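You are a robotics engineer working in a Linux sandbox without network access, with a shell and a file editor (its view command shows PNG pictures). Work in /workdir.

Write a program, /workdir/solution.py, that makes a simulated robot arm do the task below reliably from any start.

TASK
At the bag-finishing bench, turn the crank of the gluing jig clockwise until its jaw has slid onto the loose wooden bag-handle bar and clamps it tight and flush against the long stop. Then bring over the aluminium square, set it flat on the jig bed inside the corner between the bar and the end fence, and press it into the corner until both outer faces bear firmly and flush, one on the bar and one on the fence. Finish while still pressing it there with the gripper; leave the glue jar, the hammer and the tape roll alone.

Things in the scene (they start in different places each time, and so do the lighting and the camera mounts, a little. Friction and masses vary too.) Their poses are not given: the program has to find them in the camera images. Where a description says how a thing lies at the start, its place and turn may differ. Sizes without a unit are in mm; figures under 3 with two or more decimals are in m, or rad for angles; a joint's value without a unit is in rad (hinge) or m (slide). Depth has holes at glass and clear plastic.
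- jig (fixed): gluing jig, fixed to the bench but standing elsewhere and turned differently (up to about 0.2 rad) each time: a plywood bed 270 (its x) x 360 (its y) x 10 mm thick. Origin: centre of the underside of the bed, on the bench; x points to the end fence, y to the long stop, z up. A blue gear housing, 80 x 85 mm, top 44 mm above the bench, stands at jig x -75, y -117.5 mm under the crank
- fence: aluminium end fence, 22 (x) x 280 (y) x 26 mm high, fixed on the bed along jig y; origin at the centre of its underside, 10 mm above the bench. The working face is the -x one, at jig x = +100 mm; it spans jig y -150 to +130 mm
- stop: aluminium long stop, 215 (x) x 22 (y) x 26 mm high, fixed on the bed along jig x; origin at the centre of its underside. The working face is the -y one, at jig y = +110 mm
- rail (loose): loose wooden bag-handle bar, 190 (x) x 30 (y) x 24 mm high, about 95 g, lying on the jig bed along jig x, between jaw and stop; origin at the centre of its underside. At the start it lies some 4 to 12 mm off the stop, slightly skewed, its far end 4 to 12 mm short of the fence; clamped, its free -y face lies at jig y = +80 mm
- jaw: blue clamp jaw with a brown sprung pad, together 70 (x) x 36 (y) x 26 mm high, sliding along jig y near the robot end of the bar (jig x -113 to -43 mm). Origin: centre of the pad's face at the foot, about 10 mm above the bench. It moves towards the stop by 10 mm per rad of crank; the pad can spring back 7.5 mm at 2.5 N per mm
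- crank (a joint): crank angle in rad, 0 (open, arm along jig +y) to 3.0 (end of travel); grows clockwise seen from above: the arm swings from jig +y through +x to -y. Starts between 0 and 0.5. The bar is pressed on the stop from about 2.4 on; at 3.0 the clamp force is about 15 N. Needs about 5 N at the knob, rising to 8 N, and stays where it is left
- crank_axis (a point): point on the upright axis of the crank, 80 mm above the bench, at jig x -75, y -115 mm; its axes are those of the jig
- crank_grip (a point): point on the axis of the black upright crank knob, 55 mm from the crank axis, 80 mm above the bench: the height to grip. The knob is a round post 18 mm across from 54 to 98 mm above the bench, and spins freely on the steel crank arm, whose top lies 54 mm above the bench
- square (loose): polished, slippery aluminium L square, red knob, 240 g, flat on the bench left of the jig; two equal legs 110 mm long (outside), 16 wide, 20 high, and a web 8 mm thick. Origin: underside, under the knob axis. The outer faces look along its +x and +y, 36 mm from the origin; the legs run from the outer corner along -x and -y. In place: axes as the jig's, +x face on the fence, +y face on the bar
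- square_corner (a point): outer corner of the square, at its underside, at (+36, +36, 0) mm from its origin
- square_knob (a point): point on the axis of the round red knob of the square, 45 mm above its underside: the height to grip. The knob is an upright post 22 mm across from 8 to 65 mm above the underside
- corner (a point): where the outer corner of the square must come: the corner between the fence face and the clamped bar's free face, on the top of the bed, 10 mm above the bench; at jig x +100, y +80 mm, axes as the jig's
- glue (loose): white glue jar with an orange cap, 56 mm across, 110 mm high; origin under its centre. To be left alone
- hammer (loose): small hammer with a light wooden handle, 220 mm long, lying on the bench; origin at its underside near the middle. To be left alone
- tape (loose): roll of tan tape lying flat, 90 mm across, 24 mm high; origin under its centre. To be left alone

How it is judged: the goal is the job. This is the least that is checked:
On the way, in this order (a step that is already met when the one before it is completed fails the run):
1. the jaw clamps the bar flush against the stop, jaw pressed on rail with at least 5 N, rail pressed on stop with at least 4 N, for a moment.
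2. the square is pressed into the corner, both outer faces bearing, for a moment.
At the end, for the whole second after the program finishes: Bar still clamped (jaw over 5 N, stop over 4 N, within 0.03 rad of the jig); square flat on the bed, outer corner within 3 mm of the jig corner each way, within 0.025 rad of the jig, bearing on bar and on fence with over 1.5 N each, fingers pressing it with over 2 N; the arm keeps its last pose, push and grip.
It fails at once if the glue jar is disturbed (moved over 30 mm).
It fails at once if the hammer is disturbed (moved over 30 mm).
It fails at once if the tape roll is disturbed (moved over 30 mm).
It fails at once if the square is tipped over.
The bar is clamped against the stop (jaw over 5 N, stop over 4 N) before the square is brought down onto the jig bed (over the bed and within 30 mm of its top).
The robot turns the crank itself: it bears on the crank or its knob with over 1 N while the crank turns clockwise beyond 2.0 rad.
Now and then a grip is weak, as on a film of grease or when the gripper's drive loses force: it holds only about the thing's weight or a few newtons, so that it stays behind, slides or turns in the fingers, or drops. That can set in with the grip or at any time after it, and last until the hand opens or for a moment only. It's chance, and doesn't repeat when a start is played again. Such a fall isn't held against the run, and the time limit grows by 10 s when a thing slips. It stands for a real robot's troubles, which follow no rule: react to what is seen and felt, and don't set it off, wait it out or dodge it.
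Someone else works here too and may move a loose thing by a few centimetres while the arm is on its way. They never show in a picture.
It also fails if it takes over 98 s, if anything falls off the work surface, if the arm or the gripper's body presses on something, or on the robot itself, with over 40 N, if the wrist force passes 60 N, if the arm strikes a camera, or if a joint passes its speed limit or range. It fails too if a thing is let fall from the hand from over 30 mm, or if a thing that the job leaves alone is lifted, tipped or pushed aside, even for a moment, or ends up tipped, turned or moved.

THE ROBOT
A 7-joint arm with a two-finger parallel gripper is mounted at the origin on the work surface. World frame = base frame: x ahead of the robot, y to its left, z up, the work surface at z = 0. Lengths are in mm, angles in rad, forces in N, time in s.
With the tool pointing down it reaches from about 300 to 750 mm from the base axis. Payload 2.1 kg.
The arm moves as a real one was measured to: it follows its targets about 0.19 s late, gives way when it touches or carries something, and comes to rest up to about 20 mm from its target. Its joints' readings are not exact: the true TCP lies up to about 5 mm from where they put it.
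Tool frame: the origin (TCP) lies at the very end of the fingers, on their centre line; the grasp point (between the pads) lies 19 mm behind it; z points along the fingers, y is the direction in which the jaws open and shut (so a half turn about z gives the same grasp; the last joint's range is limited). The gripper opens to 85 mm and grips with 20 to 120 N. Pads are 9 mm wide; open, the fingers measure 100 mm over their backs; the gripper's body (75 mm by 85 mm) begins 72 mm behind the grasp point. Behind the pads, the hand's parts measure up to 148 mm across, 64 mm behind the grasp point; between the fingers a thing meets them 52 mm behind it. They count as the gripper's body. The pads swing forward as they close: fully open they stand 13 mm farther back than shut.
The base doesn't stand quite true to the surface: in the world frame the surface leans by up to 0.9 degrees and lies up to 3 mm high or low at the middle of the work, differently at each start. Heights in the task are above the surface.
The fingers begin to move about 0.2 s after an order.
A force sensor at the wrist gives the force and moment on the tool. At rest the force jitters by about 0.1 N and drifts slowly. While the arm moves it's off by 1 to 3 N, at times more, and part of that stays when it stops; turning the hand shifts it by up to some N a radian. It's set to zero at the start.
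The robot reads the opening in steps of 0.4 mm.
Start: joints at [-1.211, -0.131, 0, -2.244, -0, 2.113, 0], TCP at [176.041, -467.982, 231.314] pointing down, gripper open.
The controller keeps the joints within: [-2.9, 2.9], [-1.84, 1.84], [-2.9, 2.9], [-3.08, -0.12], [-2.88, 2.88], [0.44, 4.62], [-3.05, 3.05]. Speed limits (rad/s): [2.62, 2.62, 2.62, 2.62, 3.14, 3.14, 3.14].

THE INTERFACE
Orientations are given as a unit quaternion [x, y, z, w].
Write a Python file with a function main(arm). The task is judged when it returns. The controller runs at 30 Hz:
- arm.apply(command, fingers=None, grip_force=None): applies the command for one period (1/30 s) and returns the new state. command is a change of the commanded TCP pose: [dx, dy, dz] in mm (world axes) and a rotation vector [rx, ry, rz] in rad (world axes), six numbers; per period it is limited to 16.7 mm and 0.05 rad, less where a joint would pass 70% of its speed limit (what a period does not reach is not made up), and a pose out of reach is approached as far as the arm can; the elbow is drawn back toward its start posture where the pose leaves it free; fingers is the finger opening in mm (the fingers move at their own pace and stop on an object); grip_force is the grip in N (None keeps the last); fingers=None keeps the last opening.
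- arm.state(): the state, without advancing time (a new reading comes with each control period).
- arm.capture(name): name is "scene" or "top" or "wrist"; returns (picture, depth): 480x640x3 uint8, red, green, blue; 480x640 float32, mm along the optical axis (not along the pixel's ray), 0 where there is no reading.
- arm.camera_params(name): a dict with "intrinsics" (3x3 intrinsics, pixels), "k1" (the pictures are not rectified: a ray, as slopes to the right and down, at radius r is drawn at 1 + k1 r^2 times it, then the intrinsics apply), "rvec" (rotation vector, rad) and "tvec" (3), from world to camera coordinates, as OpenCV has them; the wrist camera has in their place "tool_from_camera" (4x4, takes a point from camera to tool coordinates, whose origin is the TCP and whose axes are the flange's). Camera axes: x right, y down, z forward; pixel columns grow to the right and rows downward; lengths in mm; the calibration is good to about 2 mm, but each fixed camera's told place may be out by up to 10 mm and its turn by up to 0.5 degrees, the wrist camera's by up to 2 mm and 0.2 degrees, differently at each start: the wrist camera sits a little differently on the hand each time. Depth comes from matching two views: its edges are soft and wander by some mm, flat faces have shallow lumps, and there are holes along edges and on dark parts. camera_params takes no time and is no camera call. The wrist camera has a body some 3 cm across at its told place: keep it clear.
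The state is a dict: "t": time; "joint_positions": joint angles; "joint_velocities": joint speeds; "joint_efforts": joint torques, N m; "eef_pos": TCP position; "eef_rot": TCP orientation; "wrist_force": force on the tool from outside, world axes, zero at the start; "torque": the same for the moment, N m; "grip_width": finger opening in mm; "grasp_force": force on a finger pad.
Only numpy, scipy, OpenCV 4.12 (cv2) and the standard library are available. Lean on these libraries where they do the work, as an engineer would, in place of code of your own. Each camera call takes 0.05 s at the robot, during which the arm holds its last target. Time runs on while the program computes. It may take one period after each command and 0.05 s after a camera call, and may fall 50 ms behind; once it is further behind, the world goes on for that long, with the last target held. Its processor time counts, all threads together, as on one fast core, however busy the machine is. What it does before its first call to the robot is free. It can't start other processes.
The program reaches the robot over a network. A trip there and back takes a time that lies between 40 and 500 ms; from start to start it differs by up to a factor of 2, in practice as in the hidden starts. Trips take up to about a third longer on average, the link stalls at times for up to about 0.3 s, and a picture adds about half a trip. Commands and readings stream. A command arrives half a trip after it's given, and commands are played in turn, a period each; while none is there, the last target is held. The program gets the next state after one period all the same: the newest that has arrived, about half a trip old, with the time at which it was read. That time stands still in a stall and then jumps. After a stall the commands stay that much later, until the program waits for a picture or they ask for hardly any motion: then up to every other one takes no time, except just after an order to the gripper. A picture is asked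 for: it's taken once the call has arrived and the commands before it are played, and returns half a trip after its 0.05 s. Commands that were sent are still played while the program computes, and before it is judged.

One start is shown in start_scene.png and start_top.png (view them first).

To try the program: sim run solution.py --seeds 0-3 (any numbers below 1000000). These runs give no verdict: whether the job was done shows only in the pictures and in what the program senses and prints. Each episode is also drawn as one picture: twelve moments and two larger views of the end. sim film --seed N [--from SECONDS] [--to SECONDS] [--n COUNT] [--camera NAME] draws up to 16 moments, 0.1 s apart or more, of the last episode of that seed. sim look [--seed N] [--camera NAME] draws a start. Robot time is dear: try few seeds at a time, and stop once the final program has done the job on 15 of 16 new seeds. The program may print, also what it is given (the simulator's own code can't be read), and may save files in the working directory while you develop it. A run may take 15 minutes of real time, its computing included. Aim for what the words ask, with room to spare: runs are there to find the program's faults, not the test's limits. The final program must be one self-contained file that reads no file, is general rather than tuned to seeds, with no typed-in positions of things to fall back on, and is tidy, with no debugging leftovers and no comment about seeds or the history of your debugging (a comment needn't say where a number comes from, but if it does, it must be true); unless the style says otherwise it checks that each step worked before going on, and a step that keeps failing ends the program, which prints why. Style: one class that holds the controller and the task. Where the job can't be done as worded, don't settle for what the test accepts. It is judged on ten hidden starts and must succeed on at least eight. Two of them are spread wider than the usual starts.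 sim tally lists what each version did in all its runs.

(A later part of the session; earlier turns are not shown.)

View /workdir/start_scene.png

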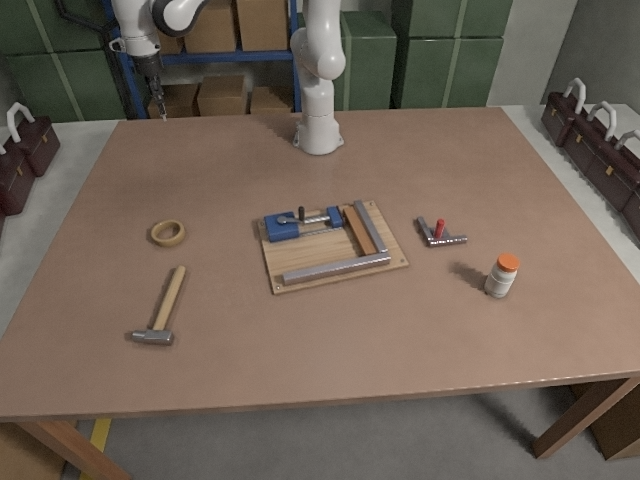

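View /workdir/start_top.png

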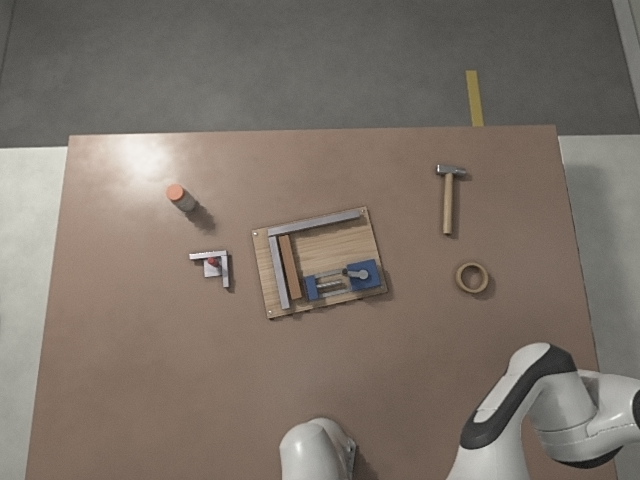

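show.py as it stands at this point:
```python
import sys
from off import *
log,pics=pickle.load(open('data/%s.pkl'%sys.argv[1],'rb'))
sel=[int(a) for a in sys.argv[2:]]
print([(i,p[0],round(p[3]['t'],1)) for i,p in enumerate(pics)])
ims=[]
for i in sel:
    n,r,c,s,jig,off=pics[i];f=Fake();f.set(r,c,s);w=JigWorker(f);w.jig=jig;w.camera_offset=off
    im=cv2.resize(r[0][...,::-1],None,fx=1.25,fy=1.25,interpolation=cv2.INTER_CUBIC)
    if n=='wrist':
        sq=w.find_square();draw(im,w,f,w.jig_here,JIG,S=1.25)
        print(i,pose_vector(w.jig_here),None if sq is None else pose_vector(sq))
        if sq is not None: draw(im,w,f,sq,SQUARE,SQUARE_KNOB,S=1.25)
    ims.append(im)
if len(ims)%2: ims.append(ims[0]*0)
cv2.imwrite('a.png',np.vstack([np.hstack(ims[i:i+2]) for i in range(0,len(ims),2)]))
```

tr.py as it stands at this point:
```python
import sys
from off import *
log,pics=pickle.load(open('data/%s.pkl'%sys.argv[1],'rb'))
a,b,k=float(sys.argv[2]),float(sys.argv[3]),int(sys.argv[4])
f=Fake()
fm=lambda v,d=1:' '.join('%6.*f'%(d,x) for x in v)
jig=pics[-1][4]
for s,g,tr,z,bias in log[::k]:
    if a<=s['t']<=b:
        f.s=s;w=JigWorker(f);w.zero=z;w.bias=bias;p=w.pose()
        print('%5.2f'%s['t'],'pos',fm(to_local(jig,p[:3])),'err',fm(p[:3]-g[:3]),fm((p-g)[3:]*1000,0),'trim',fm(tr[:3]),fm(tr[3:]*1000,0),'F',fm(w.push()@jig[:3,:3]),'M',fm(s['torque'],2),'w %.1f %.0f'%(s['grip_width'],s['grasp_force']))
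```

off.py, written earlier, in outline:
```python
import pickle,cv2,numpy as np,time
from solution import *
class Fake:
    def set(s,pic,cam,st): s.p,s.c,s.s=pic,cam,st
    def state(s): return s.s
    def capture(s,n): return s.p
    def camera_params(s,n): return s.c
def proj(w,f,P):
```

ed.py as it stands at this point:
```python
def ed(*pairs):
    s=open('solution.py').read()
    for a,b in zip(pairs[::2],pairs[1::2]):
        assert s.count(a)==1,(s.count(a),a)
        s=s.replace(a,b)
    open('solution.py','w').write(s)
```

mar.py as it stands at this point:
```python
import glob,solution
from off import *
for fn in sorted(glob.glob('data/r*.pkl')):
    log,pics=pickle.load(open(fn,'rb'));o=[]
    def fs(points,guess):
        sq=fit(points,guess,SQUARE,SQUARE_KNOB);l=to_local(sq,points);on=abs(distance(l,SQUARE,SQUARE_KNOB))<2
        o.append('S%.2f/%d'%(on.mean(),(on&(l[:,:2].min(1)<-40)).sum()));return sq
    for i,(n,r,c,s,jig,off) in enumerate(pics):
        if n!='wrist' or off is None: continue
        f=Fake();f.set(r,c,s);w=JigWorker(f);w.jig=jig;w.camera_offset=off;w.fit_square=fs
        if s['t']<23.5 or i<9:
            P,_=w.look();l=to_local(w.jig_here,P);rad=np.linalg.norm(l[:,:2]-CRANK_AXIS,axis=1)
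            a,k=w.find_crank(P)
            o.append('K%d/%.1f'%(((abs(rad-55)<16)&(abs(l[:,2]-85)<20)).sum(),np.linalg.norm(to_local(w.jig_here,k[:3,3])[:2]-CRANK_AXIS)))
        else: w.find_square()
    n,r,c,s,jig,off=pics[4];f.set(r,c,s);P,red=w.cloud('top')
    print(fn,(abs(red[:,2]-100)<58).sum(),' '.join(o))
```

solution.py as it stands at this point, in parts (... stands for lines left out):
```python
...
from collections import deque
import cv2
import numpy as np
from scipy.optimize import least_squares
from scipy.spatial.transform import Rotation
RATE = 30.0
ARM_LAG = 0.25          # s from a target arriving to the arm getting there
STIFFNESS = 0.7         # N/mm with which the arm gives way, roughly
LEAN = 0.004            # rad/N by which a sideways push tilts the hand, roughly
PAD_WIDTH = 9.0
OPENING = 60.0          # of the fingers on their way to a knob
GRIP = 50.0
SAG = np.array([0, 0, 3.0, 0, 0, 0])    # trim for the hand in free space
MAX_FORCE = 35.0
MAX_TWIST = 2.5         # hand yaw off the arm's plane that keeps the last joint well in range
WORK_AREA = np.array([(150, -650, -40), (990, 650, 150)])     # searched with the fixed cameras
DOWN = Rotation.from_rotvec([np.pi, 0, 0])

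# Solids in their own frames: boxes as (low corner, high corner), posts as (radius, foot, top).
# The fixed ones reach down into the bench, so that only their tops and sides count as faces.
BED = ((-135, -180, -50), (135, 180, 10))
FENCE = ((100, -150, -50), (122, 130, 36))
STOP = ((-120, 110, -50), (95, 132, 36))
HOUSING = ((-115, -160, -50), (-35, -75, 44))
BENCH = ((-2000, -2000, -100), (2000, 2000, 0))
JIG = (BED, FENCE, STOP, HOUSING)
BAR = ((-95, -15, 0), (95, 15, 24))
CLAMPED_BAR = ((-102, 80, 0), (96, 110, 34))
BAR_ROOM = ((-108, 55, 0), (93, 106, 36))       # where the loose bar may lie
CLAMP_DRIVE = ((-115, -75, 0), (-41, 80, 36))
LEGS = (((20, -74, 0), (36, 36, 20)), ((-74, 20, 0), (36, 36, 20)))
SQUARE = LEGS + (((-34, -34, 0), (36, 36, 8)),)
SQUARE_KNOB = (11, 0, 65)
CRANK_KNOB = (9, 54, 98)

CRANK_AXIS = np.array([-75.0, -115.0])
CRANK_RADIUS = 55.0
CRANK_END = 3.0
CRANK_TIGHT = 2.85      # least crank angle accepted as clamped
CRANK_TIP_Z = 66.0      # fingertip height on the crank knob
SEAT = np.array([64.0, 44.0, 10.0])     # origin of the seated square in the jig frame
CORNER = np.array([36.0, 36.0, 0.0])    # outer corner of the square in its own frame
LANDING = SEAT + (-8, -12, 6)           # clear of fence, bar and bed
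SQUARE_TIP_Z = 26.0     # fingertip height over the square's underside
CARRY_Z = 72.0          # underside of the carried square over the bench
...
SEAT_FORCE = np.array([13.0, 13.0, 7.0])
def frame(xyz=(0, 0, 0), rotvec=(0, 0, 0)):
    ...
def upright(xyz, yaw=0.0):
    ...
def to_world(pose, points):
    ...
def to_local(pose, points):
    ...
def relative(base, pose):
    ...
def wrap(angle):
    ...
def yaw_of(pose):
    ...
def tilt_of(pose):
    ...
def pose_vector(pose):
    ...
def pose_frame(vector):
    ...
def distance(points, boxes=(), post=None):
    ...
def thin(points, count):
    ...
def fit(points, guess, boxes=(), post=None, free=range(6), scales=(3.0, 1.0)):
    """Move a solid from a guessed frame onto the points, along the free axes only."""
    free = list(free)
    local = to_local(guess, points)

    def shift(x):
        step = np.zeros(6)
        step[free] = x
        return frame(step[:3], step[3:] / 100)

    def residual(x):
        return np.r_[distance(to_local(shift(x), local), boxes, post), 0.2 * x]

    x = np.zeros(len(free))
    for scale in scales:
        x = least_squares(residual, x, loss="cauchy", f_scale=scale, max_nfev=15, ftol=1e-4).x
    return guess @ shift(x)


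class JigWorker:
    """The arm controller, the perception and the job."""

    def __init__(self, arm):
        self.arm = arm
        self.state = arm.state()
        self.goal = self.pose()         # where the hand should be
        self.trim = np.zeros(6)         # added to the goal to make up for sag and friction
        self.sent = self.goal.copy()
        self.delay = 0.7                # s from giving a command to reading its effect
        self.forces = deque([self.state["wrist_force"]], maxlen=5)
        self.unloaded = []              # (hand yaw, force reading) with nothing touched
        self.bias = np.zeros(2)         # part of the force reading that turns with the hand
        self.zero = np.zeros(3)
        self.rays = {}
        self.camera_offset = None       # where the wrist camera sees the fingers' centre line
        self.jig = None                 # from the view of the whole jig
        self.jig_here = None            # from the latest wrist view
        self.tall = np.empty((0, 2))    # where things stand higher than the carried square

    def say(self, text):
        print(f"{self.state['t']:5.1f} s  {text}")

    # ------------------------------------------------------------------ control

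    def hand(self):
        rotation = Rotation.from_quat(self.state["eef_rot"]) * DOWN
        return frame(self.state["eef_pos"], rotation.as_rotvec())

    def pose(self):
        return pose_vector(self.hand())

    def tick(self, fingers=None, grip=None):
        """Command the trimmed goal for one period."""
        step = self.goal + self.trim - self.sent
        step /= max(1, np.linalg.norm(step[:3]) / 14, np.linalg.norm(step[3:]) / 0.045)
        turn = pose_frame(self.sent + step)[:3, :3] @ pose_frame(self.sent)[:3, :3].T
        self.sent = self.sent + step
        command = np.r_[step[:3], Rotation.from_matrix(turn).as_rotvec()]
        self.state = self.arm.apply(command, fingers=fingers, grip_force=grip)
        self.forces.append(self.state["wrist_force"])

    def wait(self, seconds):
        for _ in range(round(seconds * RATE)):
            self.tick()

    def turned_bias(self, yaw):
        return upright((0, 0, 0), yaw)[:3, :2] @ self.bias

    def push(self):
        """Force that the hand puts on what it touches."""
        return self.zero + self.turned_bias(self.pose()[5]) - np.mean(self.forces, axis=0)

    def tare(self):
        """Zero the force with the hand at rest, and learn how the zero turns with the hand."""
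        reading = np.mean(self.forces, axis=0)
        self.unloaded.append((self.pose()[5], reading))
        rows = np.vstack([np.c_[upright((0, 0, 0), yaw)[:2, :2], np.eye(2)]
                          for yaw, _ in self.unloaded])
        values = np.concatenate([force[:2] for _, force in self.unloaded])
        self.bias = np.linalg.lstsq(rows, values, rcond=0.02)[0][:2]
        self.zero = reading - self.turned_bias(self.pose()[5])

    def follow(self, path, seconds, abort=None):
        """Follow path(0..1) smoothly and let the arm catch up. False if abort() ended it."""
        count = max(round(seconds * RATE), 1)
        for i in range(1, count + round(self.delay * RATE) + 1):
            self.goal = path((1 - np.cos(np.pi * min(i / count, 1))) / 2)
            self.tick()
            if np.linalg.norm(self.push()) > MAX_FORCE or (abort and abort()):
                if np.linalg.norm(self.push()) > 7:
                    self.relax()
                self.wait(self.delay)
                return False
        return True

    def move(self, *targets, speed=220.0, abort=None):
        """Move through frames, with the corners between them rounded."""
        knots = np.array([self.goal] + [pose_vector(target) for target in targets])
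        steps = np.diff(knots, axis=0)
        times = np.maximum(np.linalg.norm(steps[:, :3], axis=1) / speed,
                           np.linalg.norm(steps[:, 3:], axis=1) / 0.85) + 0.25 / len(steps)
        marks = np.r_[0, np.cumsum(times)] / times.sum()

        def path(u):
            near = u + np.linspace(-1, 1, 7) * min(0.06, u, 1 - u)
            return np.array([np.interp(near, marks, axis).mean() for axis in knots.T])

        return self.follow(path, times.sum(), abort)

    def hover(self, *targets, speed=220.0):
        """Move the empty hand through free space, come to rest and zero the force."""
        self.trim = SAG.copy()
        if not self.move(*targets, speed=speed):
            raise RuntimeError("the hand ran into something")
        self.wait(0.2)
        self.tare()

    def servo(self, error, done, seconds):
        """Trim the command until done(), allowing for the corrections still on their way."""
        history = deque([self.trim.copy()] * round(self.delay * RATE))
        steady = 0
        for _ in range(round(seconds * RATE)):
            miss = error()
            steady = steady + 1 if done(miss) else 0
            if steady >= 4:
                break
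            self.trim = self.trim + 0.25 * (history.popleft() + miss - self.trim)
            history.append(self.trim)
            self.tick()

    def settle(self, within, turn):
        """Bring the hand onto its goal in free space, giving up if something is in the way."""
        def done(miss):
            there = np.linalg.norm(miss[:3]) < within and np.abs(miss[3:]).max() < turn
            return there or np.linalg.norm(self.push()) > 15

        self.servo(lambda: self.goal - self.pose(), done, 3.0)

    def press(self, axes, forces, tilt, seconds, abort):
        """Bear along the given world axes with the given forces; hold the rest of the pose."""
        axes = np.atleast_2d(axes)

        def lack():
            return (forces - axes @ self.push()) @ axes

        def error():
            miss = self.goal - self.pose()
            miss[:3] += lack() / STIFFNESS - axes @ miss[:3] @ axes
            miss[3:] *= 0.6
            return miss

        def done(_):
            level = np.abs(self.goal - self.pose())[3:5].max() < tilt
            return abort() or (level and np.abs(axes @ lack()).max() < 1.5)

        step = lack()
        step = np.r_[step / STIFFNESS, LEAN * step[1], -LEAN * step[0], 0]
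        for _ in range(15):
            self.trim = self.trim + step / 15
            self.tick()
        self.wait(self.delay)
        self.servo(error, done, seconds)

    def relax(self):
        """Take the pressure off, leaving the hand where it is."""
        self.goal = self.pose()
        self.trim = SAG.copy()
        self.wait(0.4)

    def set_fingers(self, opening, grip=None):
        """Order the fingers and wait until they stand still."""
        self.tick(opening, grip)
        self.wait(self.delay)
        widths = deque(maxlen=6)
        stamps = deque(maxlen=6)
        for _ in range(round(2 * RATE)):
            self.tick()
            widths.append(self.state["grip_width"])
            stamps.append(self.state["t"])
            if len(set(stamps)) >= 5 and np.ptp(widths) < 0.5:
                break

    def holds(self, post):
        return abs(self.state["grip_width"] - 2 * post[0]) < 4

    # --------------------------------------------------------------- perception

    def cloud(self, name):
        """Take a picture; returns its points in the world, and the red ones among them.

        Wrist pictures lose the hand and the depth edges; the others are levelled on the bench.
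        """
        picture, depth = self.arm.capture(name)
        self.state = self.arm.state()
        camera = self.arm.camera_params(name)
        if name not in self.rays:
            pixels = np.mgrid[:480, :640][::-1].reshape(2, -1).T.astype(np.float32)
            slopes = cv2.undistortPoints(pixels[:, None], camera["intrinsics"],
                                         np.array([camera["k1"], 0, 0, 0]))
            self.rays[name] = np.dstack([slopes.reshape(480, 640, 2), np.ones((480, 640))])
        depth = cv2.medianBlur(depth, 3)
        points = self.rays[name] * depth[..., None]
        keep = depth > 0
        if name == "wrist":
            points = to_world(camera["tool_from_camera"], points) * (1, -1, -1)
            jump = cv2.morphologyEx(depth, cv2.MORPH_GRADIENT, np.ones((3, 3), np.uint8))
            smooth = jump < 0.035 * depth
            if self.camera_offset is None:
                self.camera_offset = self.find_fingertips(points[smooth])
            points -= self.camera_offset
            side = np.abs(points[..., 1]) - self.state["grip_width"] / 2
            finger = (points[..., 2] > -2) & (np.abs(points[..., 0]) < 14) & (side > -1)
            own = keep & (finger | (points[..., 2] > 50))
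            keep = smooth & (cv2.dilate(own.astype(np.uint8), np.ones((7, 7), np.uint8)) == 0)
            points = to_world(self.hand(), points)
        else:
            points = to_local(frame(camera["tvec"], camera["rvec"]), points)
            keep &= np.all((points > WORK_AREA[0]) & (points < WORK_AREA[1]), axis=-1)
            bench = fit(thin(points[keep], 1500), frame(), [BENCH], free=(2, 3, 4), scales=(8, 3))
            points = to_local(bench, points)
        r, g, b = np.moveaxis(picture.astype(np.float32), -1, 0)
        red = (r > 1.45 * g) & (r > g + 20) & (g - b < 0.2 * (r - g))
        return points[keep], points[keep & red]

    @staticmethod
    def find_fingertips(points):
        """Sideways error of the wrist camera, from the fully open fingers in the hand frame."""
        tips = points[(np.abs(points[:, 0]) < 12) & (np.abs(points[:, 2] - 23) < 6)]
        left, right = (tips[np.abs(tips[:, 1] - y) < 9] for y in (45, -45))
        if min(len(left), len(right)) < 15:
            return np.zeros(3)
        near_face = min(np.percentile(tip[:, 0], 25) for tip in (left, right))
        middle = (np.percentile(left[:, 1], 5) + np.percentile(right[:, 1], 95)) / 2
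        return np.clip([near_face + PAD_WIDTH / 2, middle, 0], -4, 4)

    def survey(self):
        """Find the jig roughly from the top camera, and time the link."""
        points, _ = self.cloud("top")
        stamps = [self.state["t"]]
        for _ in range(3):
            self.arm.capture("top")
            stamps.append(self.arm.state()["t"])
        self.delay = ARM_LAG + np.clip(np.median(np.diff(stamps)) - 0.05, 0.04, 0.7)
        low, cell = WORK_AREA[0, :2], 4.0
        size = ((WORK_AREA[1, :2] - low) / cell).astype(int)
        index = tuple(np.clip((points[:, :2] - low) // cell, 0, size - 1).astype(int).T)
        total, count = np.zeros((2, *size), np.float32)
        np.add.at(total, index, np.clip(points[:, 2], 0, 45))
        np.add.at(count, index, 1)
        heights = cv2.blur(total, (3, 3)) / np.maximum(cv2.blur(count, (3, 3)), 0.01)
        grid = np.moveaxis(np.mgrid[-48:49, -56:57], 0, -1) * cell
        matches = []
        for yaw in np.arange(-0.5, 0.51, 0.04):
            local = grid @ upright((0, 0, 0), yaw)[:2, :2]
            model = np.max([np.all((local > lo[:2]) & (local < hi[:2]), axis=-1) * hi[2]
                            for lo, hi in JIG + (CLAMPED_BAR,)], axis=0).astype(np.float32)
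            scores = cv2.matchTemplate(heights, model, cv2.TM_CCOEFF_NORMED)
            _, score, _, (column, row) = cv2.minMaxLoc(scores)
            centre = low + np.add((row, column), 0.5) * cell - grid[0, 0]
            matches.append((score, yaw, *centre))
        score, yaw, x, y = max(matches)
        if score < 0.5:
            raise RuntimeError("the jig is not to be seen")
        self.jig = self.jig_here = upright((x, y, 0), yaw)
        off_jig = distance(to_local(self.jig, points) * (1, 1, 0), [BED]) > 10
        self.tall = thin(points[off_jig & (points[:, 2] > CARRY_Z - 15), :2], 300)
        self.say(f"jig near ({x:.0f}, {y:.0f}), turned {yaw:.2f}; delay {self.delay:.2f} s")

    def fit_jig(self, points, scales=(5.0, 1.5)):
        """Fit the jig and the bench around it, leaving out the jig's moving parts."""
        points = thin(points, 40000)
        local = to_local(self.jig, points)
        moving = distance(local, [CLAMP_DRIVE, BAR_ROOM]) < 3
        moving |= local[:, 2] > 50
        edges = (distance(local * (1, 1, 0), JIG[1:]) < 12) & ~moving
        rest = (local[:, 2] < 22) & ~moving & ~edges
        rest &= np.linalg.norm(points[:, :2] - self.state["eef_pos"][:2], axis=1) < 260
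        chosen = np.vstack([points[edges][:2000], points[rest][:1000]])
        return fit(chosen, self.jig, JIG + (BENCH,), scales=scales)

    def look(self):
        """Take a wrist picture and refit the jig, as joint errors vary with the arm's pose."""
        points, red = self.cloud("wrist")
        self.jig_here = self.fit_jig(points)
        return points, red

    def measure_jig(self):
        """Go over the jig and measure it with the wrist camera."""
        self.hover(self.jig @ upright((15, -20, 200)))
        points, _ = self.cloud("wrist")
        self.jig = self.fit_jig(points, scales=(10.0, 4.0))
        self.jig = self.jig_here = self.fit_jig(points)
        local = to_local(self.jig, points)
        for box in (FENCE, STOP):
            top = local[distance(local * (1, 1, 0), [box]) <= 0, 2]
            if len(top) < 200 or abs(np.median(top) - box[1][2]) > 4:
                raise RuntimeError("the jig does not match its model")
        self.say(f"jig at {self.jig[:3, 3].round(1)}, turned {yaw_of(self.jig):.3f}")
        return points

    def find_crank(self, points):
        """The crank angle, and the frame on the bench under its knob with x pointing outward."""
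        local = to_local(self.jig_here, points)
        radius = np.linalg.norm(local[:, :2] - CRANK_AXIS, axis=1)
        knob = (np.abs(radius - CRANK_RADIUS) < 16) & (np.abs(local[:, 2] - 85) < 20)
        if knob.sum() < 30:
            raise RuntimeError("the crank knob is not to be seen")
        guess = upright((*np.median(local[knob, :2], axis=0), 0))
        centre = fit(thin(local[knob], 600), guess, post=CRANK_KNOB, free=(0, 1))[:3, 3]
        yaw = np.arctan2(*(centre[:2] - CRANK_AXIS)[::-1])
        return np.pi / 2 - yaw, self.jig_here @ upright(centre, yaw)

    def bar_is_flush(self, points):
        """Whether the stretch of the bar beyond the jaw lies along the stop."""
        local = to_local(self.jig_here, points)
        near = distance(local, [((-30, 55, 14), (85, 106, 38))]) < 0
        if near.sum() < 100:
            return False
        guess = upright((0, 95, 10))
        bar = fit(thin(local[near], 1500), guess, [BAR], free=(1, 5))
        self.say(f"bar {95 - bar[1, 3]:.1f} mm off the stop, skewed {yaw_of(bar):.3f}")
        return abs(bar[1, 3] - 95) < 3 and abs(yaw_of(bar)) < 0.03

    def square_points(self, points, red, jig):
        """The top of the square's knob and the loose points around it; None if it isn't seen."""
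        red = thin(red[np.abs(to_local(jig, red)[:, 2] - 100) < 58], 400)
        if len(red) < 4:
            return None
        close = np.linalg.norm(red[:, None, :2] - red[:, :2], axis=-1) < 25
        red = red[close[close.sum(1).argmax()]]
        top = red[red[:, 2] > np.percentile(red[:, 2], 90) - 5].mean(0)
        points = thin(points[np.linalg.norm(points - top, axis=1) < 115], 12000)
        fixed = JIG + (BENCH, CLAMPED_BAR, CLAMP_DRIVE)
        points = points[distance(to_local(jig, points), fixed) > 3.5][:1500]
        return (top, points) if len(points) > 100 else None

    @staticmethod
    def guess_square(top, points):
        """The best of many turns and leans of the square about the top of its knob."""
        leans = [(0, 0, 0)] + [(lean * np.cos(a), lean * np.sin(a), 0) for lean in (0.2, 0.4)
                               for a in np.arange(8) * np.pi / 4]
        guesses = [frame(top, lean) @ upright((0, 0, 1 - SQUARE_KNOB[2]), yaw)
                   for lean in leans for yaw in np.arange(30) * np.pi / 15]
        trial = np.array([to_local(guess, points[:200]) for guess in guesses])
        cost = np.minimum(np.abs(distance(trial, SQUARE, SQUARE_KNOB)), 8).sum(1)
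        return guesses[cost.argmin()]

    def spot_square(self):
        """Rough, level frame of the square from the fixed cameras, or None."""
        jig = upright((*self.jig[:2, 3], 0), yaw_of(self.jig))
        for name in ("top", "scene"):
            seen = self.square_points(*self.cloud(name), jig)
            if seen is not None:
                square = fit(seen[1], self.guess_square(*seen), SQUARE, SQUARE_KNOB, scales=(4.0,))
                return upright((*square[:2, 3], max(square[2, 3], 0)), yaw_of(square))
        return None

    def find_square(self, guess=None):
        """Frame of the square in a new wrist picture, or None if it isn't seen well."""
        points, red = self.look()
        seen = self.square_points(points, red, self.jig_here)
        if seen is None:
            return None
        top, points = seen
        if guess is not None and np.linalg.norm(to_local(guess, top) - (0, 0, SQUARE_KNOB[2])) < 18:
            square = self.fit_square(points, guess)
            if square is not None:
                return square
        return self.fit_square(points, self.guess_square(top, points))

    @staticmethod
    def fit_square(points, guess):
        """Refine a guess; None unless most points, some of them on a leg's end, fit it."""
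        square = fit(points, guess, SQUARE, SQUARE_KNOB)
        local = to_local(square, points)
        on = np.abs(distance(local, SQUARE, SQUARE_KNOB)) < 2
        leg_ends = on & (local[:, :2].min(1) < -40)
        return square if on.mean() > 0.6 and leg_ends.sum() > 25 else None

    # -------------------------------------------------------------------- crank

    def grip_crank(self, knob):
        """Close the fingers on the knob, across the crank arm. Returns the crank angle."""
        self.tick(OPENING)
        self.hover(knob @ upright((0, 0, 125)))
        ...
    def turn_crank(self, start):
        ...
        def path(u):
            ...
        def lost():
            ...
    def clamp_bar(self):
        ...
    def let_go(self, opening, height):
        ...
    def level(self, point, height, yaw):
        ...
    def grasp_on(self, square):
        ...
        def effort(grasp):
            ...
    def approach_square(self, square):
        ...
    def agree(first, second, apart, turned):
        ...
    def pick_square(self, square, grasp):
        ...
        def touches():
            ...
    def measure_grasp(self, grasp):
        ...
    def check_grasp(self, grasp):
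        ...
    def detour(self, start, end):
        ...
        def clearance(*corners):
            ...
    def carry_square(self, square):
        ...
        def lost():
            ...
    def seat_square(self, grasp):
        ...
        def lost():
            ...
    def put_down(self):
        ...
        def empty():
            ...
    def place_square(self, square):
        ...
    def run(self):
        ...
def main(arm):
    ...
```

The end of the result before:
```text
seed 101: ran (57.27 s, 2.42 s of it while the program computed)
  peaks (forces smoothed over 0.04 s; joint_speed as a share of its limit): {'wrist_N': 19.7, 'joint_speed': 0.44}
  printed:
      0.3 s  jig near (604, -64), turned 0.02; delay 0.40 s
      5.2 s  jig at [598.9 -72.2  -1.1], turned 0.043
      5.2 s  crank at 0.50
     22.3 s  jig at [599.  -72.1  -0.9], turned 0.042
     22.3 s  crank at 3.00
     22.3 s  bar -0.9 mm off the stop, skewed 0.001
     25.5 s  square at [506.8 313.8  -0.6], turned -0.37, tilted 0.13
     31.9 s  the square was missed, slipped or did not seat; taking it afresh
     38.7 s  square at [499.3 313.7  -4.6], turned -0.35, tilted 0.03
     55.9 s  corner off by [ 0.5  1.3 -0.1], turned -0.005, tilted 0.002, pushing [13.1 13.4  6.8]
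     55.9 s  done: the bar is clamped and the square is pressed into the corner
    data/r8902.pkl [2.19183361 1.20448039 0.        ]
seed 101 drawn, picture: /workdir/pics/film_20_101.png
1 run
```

```bash
cd /workdir; python3 show.py r8902 9 10 11 12; python3 tr.py r8902 27 33 8
```

View /workdir/a.png

```text
[(0, 'top', 0.3), (1, 'top', 0.6), (2, 'top', 0.8), (3, 'top', 1.0), (4, 'top', 1.2), (5, 'wrist', 5.2), (6, 'wrist', 7.8), (7, 'wrist', 9.6), (8, 'wrist', 22.3), (9, 'wrist', 25.5), (10, 'wrist', 27.4), (11, 'wrist', 31.9), (12, 'wrist', 37.4), (13, 'wrist', 38.7), (14, 'wrist', 40.5), (15, 'wrist', 44.3), (16, 'wrist', 47.8), (17, 'wrist', 55.5)]
9 [598.87  -72.024   4.719  -0.02   -0.019   0.042] [506.426 310.937  -4.67   -0.023  -0.017  -0.359]
10 [598.895 -72.059   3.254  -0.018  -0.017   0.042] [506.113 312.532  -5.143  -0.02   -0.016  -0.358]
11 [598.886 -72.047   3.733  -0.019  -0.018   0.042] [504.955 318.674  54.571  -0.063  -0.089  -0.331]
12 [598.874 -72.03    4.557  -0.019  -0.018   0.042] [499.34  313.742  -4.671  -0.022  -0.016  -0.349]
27.17 pos  -75.9  382.5   39.9 err   -4.4   -5.6    0.7    -21      7    -14 trim    0.0    0.0    3.0      0      0      0 F    0.5   -0.5   -0.0 M  -0.03  -0.18  -0.01 w 59.9 0
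27.74 pos  -75.2  383.3   39.9 err   -0.5   -4.6    4.9    -13      7    -45 trim    4.2    5.3    2.4     20     -7     15 F    1.3    0.3   -0.2 M  -0.07  -0.18  -0.01 w 59.9 0
28.01 pos  -72.3  386.8   39.4 err    3.3   -0.9    5.7      1     -2    -18 trim    4.2    5.3    2.4     20     -7     15 F   -0.2    0.0    0.1 M  -0.06  -0.21  -0.04 w 59.9 0
28.28 pos  -73.6  388.6   36.2 err    2.0    0.8    2.5      1     -1     -2 trim    3.7    5.1    1.7     20     -7     15 F    0.0   -0.4   -0.2 M  -0.03  -0.21  -0.02 w 59.9 0
28.54 pos  -73.6  388.8   36.2 err    2.0    1.0    2.5      1     -1     -0 trim    2.4    4.4    0.1     19     -6     15 F   -0.1   -0.3   -0.3 M  -0.03  -0.19  -0.03 w 59.9 0
28.82 pos  -73.9  389.1   35.3 err    1.7    1.2    1.5      1     -0      1 trim    1.4    3.8   -0.9     19     -6     15 F    0.2   -0.3   -0.3 M  -0.04  -0.21  -0.04 w 59.9 0
28.90 pos  -74.1  389.1   34.8 err    1.5    1.2    1.1      1     -0      1 trim    0.8    3.2   -1.1     19     -6     14 F   -0.2   -0.3   -0.2 M  -0.05  -0.22  -0.03 w 59.9 0
29.34 pos  -75.2  388.4   33.0 err    0.5    0.4   -0.7      0      0      0 trim    0.6    3.0   -0.9     19     -6     14 F    0.1   -0.2   -0.2 M  -0.03  -0.21  -0.02 w 59.9 0
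29.61 pos  -75.4  388.2   32.6 err    0.3    0.2   -1.1     -0      1     -0 trim    0.6    3.0   -0.9     19     -6     14 F    0.2   -0.3   -0.1 M  -0.01  -0.19  -0.03 w 59.9 0
29.88 pos  -75.4  388.2   32.5 err    0.3    0.2   -1.2     -0      1     -0 trim    0.6    3.0   -0.9     19     -6     14 F    0.1   -0.5   -0.1 M  -0.04  -0.21  -0.03 w 40.3 0
30.14 pos  -73.6  388.8   35.5 err    2.0    0.9    1.8      3     -5     -0 trim    0.6    3.0   -0.9     19     -6     14 F    0.9    0.2   -5.2 M   0.02  -0.07   0.01 w 20.4 52
30.41 pos  -73.6  388.8   35.5 err    2.3    0.6   -5.4      6     10      0 trim    0.6    3.0   -0.9     19     -6     14 F    1.1    0.5   -5.4 M  -0.10  -0.01   0.00 w 20.4 51
30.62 pos  -73.6  388.8   35.5 err    3.6   -0.5  -31.5     18     67     -0 trim    0.6    3.0   -0.9     19     -6     14 F    1.1    0.4   -5.1 M  -0.10   0.01  -0.01 w 20.4 51
30.94 pos  -72.6  391.8   37.0 err    5.7    1.3  -57.5     30    111      6 trim    0.6    3.0   -0.9     19     -6     14 F   -0.2    0.4    3.1 M  -0.10  -0.30  -0.04 w 20.4 47
31.22 pos  -72.3  397.0   61.0 err    6.0    6.6  -43.2     30     80     26 trim    0.6    3.0   -0.9     19     -6     14 F   -0.4   -0.6    4.1 M  -0.04  -0.19  -0.03 w 20.4 47
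31.48 pos  -75.0  397.7   89.2 err    2.9    7.7  -15.0     21     32     29 trim    0.6    3.0   -0.9     19     -6     14 F    0.5   -0.7    2.1 M  -0.01  -0.04  -0.03 w 20.4 47
32.21 pos  -78.7  394.0   92.7 err   -0.0    0.1   -0.1     -0     -0      0 trim    0.0    0.0    3.0      0      0      0 F   -0.1   -0.5    2.7 M  -0.02  -0.05  -0.02 w 20.4 47
32.48 pos  -79.6  393.6   90.5 err   -0.9   -0.4   -2.3     -2      3      0 trim    0.0    0.0    3.0      0      0      0 F   -0.2   -0.3    2.6 M  -0.03  -0.05  -0.02 w 20.4 47
32.74 pos  -79.8  393.5   89.9 err   -1.2   -0.5    0.1     -2      5      0 trim    0.0    0.0    3.0      0      0      0 F   -0.2   -0.5    2.6 M  -0.01  -0.04  -0.02 w 20.4 47
```

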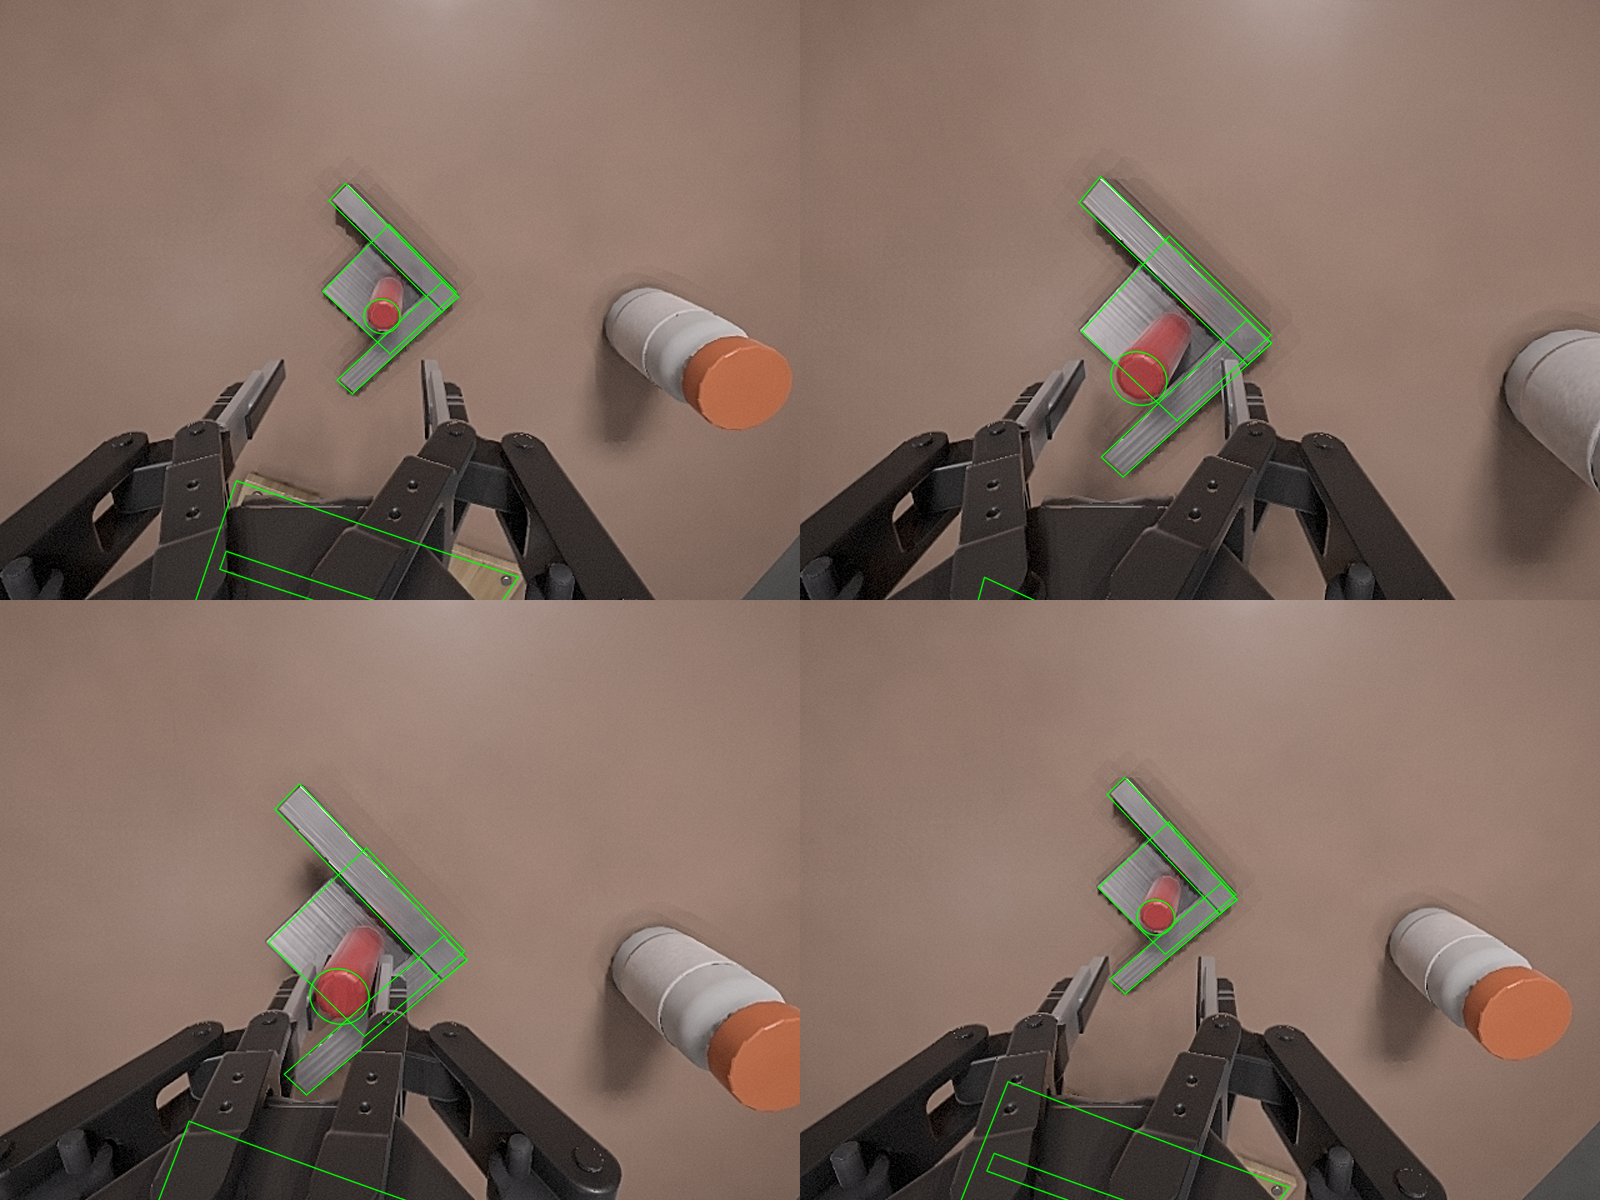

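```bash
cd /workdir; cat > stress.py <<'E'
import glob
from off import *
rng=np.random.default_rng(1);errs=[];T=[]
for fn in sorted(glob.glob('data/r*.pkl')):
    log,pics=pickle.load(open(fn,'rb'))
    for i,(n,r,c,s,jig,off) in enumerate(pics):
        if n!='wrist' or s['t']<24 or (fn.endswith('60357.pkl') and s['t']<40): continue
        f=Fake();f.set(r,c,s);w=JigWorker(f);w.jig=jig;w.camera_offset=off
        v=w.look();w.look=lambda:v
        ref=w.find_square()
        if ref is None: print('none',fn,i);continue
        for k in range(6):
            g=ref@frame(rng.uniform(-9,9,3),rng.uniform(-1,1,3)*(.05,.05,.15))
            t=time.time();q=w.find_square(g);T.append(time.time()-t)
            if q is None: errs.append((99,9));continue
            d=relative(ref,q);errs.append((np.linalg.norm(d[:3,3]),Rotation.from_matrix(d[:3,:3]).magnitude()))
e=np.array(errs);print(len(e),np.percentile(e,[50,90,99,100],axis=0).T,((e[:,0]>1.5)|(e[:,1]>.015)).sum(),np.mean(T),max(T))
E
export OMP_NUM_THREADS=1; python3 stress.py; python3 - <<'E'
from ed import ed
s=open('solution.py').read()
def between(a,b): return s[s.index(a):s.index(b)]
ed('# The fixed ones reach down into the bench, so that only their tops and sides count as faces.','# They reach down past their undersides, which are never seen and must not attract a fit.',
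'BAR = ((-95, -15, 0), (95, 15, 24))','BAR = ((-95, -15, -20), (95, 15, 24))',
between('LEGS = ','CRANK_KNOB ='),
'''SQUARE = (((20, -74, -20), (36, 36, 20)), ((-74, 20, -20), (36, 36, 20)),
          ((-34, -34, -20), (36, 36, 8)))
SQUARE_KNOB = (11, -20, 65)
''',
between('        if guess is not None and np','    # -------------------------------------------------------------------- crank'),
'''        share, square = 0, None
        if guess is not None and np.linalg.norm(to_local(guess, top) - (0, 0, SQUARE_KNOB[2])) < 18:
            share, square = self.fit_square(points, guess)
        if share < 0.97:
            afresh = self.fit_square(points, self.guess_square(top, points))
            share, square = max((share, square), afresh, key=lambda result: result[0])
        return square if share > 0.6 else None

    @staticmethod
    def fit_square(points, guess):
        """Refine a guess: the share of points that fit (0 if none is on a leg), and the frame."""
        square = fit(points, guess, SQUARE, SQUARE_KNOB, scales=(5.0, 1.0))
        local = to_local(square, points)
        on = np.abs(distance(local, SQUARE, SQUARE_KNOB)) < 2
        leg_ends = on & (local[:, :2].min(1) < -40)
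        return on.mean() if leg_ends.sum() > 25 else 0, square

''',
'(0 if none is on a leg)','(0 without a leg\'s end)')
E
python3 stress.py
```

```text
none data/r697.pkl 8
none data/r99180.pkl 8
324 [[ 0.003  4.597 10.105 12.327]
 [ 0.     0.14   0.161  0.171]] 41 0.07047499624299414 0.18486738204956055
none data/r697.pkl 8
none data/r99180.pkl 8
324 [[0.003 0.008 0.049 0.071]
 [0.    0.001 0.008 0.024]] 3 0.06151332678618254 0.09754467010498047
```

```bash
cd /workdir; cat > fin.py <<'E'
import glob
from off import *
for fn in sorted(glob.glob('data/r*.pkl')):
    log,pics=pickle.load(open(fn,'rb'));o=[]
    for n,r,c,s,jig,off in pics[-2:]:
        f=Fake();f.set(r,c,s);w=JigWorker(f);w.jig=jig;w.camera_offset=off
        q=w.find_square();o.append(yaw_of(w.jig_here)-yaw_of(jig))
    d=relative(w.jig_here,q);print(fn,'B' if w.pose()[5]>1 else 'A',np.array(o),'sq-jig0 %.3f'%(yaw_of(q)-yaw_of(jig)),'rel %.3f tilt %.3f'%(yaw_of(d),tilt_of(d)),to_world(d,CORNER)-SEAT-CORNER)
    if '49163' in fn:
        # rectified top view of the plane of the square's top and of the fence top
        ims=[]
        for z in (30,36):
            X,Y=np.meshgrid(np.arange(60,130,.12),np.arange(90,-50,-.12))
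            uv=proj(w,f,to_world(w.jig_here,np.c_[X.ravel(),Y.ravel(),np.full(X.size,z)])).reshape(*X.shape,2).astype('f4')
            im=cv2.remap(r[0][...,::-1].copy(),uv[...,0].copy(),uv[...,1].copy(),cv2.INTER_CUBIC)
            for x in ((84,100) if z==30 else (100,122)): im[::6,int((x-60)/.12)]=(0,255,0)
            ims.append(im)
        cv2.imwrite('a.png',np.hstack(ims))
E
python3 fin.py; python3 - <<'E'
from ed import ed
ed('''CLAMP_DRIVE = ''','''SQUARE_ROOM = ((-25, -45, 16), (100, 80, 30))   # where the square stands out over the bed
CLAMP_DRIVE = ''','[CLAMP_DRIVE, BAR_ROOM]','[CLAMP_DRIVE, BAR_ROOM, SQUARE_ROOM]',"leaving out the jig's moving parts","leaving out whatever moves on it")
E
python3 fin.py
```

View /workdir/a.png

```text
data/r1883.pkl A [-0.003  0.002] sq-jig0 -0.002 rel -0.004 tilt 0.010 [ 0.405  1.256 -0.018]
data/r49163.pkl B [0.001 0.025] sq-jig0 0.038 rel 0.013 tilt 0.005 [ 1.754 -1.192 -0.235]
data/r53240.pkl A [-0.005  0.004] sq-jig0 0.003 rel -0.001 tilt 0.005 [ 0.284  0.998 -0.136]
data/r57953.pkl B [0.003 0.017] sq-jig0 0.026 rel 0.009 tilt 0.005 [ 0.809 -0.528 -0.14 ]
data/r60357.pkl A [-0.002  0.004] sq-jig0 0.003 rel -0.002 tilt 0.002 [ 0.705  1.378 -0.136]
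data/r697.pkl A [-0.003  0.004] sq-jig0 -0.004 rel -0.008 tilt 0.003 [ 0.467  0.869 -0.135]
data/r8902.pkl A [-0.002  0.004] sq-jig0 -0.001 rel -0.005 tilt 0.002 [ 0.521  1.301 -0.087]
data/r99180.pkl A [-0.001  0.004] sq-jig0 -0.001 rel -0.005 tilt 0.004 [ 0.654  0.638 -0.067]
data/r1883.pkl A [-0.003  0.001] sq-jig0 -0.002 rel -0.004 tilt 0.010 [ 0.124  1.256 -0.013]
data/r49163.pkl B [0.001 0.006] sq-jig0 0.045 rel 0.039 tilt 0.005 [-2.06   1.641 -0.175]
data/r53240.pkl A [-0.005  0.003] sq-jig0 0.003 rel 0.000 tilt 0.005 [-0.232  1.128 -0.132]
data/r57953.pkl B [0.003 0.004] sq-jig0 0.039 rel 0.035 tilt 0.004 [-2.151  1.457 -0.127]
data/r60357.pkl A [-0.001  0.003] sq-jig0 0.003 rel -0.000 tilt 0.002 [ 0.119  1.454 -0.125]
data/r697.pkl A [-0.003  0.004] sq-jig0 -0.004 rel -0.008 tilt 0.003 [ 0.158  0.906 -0.13 ]
data/r8902.pkl A [-0.002  0.004] sq-jig0 -0.001 rel -0.005 tilt 0.002 [ 0.129  1.323 -0.083]
data/r99180.pkl A [-0.001  0.002] sq-jig0 -0.001 rel -0.003 tilt 0.004 [ 0.064  0.809 -0.058]
```

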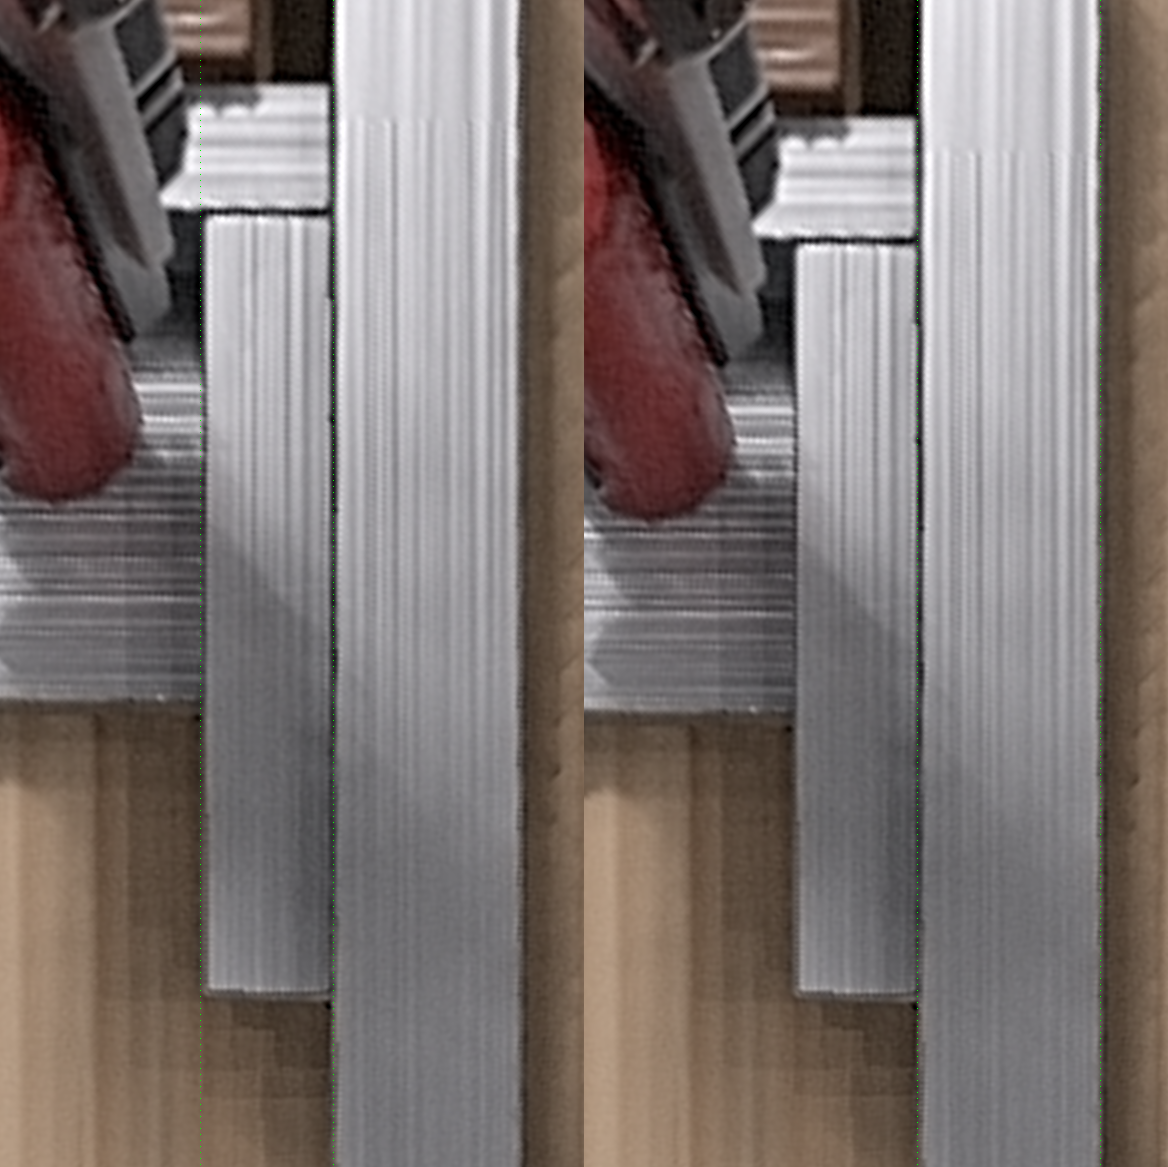

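```bash
cd /workdir; cat > res.py <<'E'
from off import *
log,pics=pickle.load(open('data/r49163.pkl','rb'));ims=[]
for n,r,c,s,jig,off in (pics[-3],pics[-1]):
    f=Fake();f.set(r,c,s);w=JigWorker(f);w.jig=jig;w.camera_offset=off
    q=w.find_square();top,P=w.square_points(*w.look(),w.jig_here)
    if s is pics[-1][3]: q=w.jig_here@upright(SEAT+(0,1,0))
    X,Y=np.meshgrid(np.arange(-80,45,.2),np.arange(45,-80,-.2))
    uv=proj(w,f,to_world(q,np.c_[X.ravel(),Y.ravel(),np.full(X.size,8)])).reshape(*X.shape,2).astype('f4')
    im=cv2.remap(r[0][...,::-1].copy(),uv[...,0].copy(),uv[...,1].copy(),cv2.INTER_CUBIC)
    im[::4,230]=(0,255,0);im[395,::4]=(0,255,0)
    b=np.full_like(im,255);L=to_local(q,P);d=distance(L,SQUARE,SQUARE_KNOB)
    for lo,hi in SQUARE: cv2.rectangle(b,((lo[0]+80)*5,(45-lo[1])*5),((hi[0]+80)*5,(45-hi[1])*5),(0,0,0))
    for p,e in zip(L,d): cv2.circle(b,(int((p[0]+80)*5),int((45-p[1])*5)),2,(0,0,255) if e>.8 else (255,0,0) if e<-.8 else (0,170,0),-1)
    ims.append(np.hstack([im,b]))
cv2.imwrite('a.png',np.vstack(ims))
E
python3 res.py
```

View /workdir/a.png

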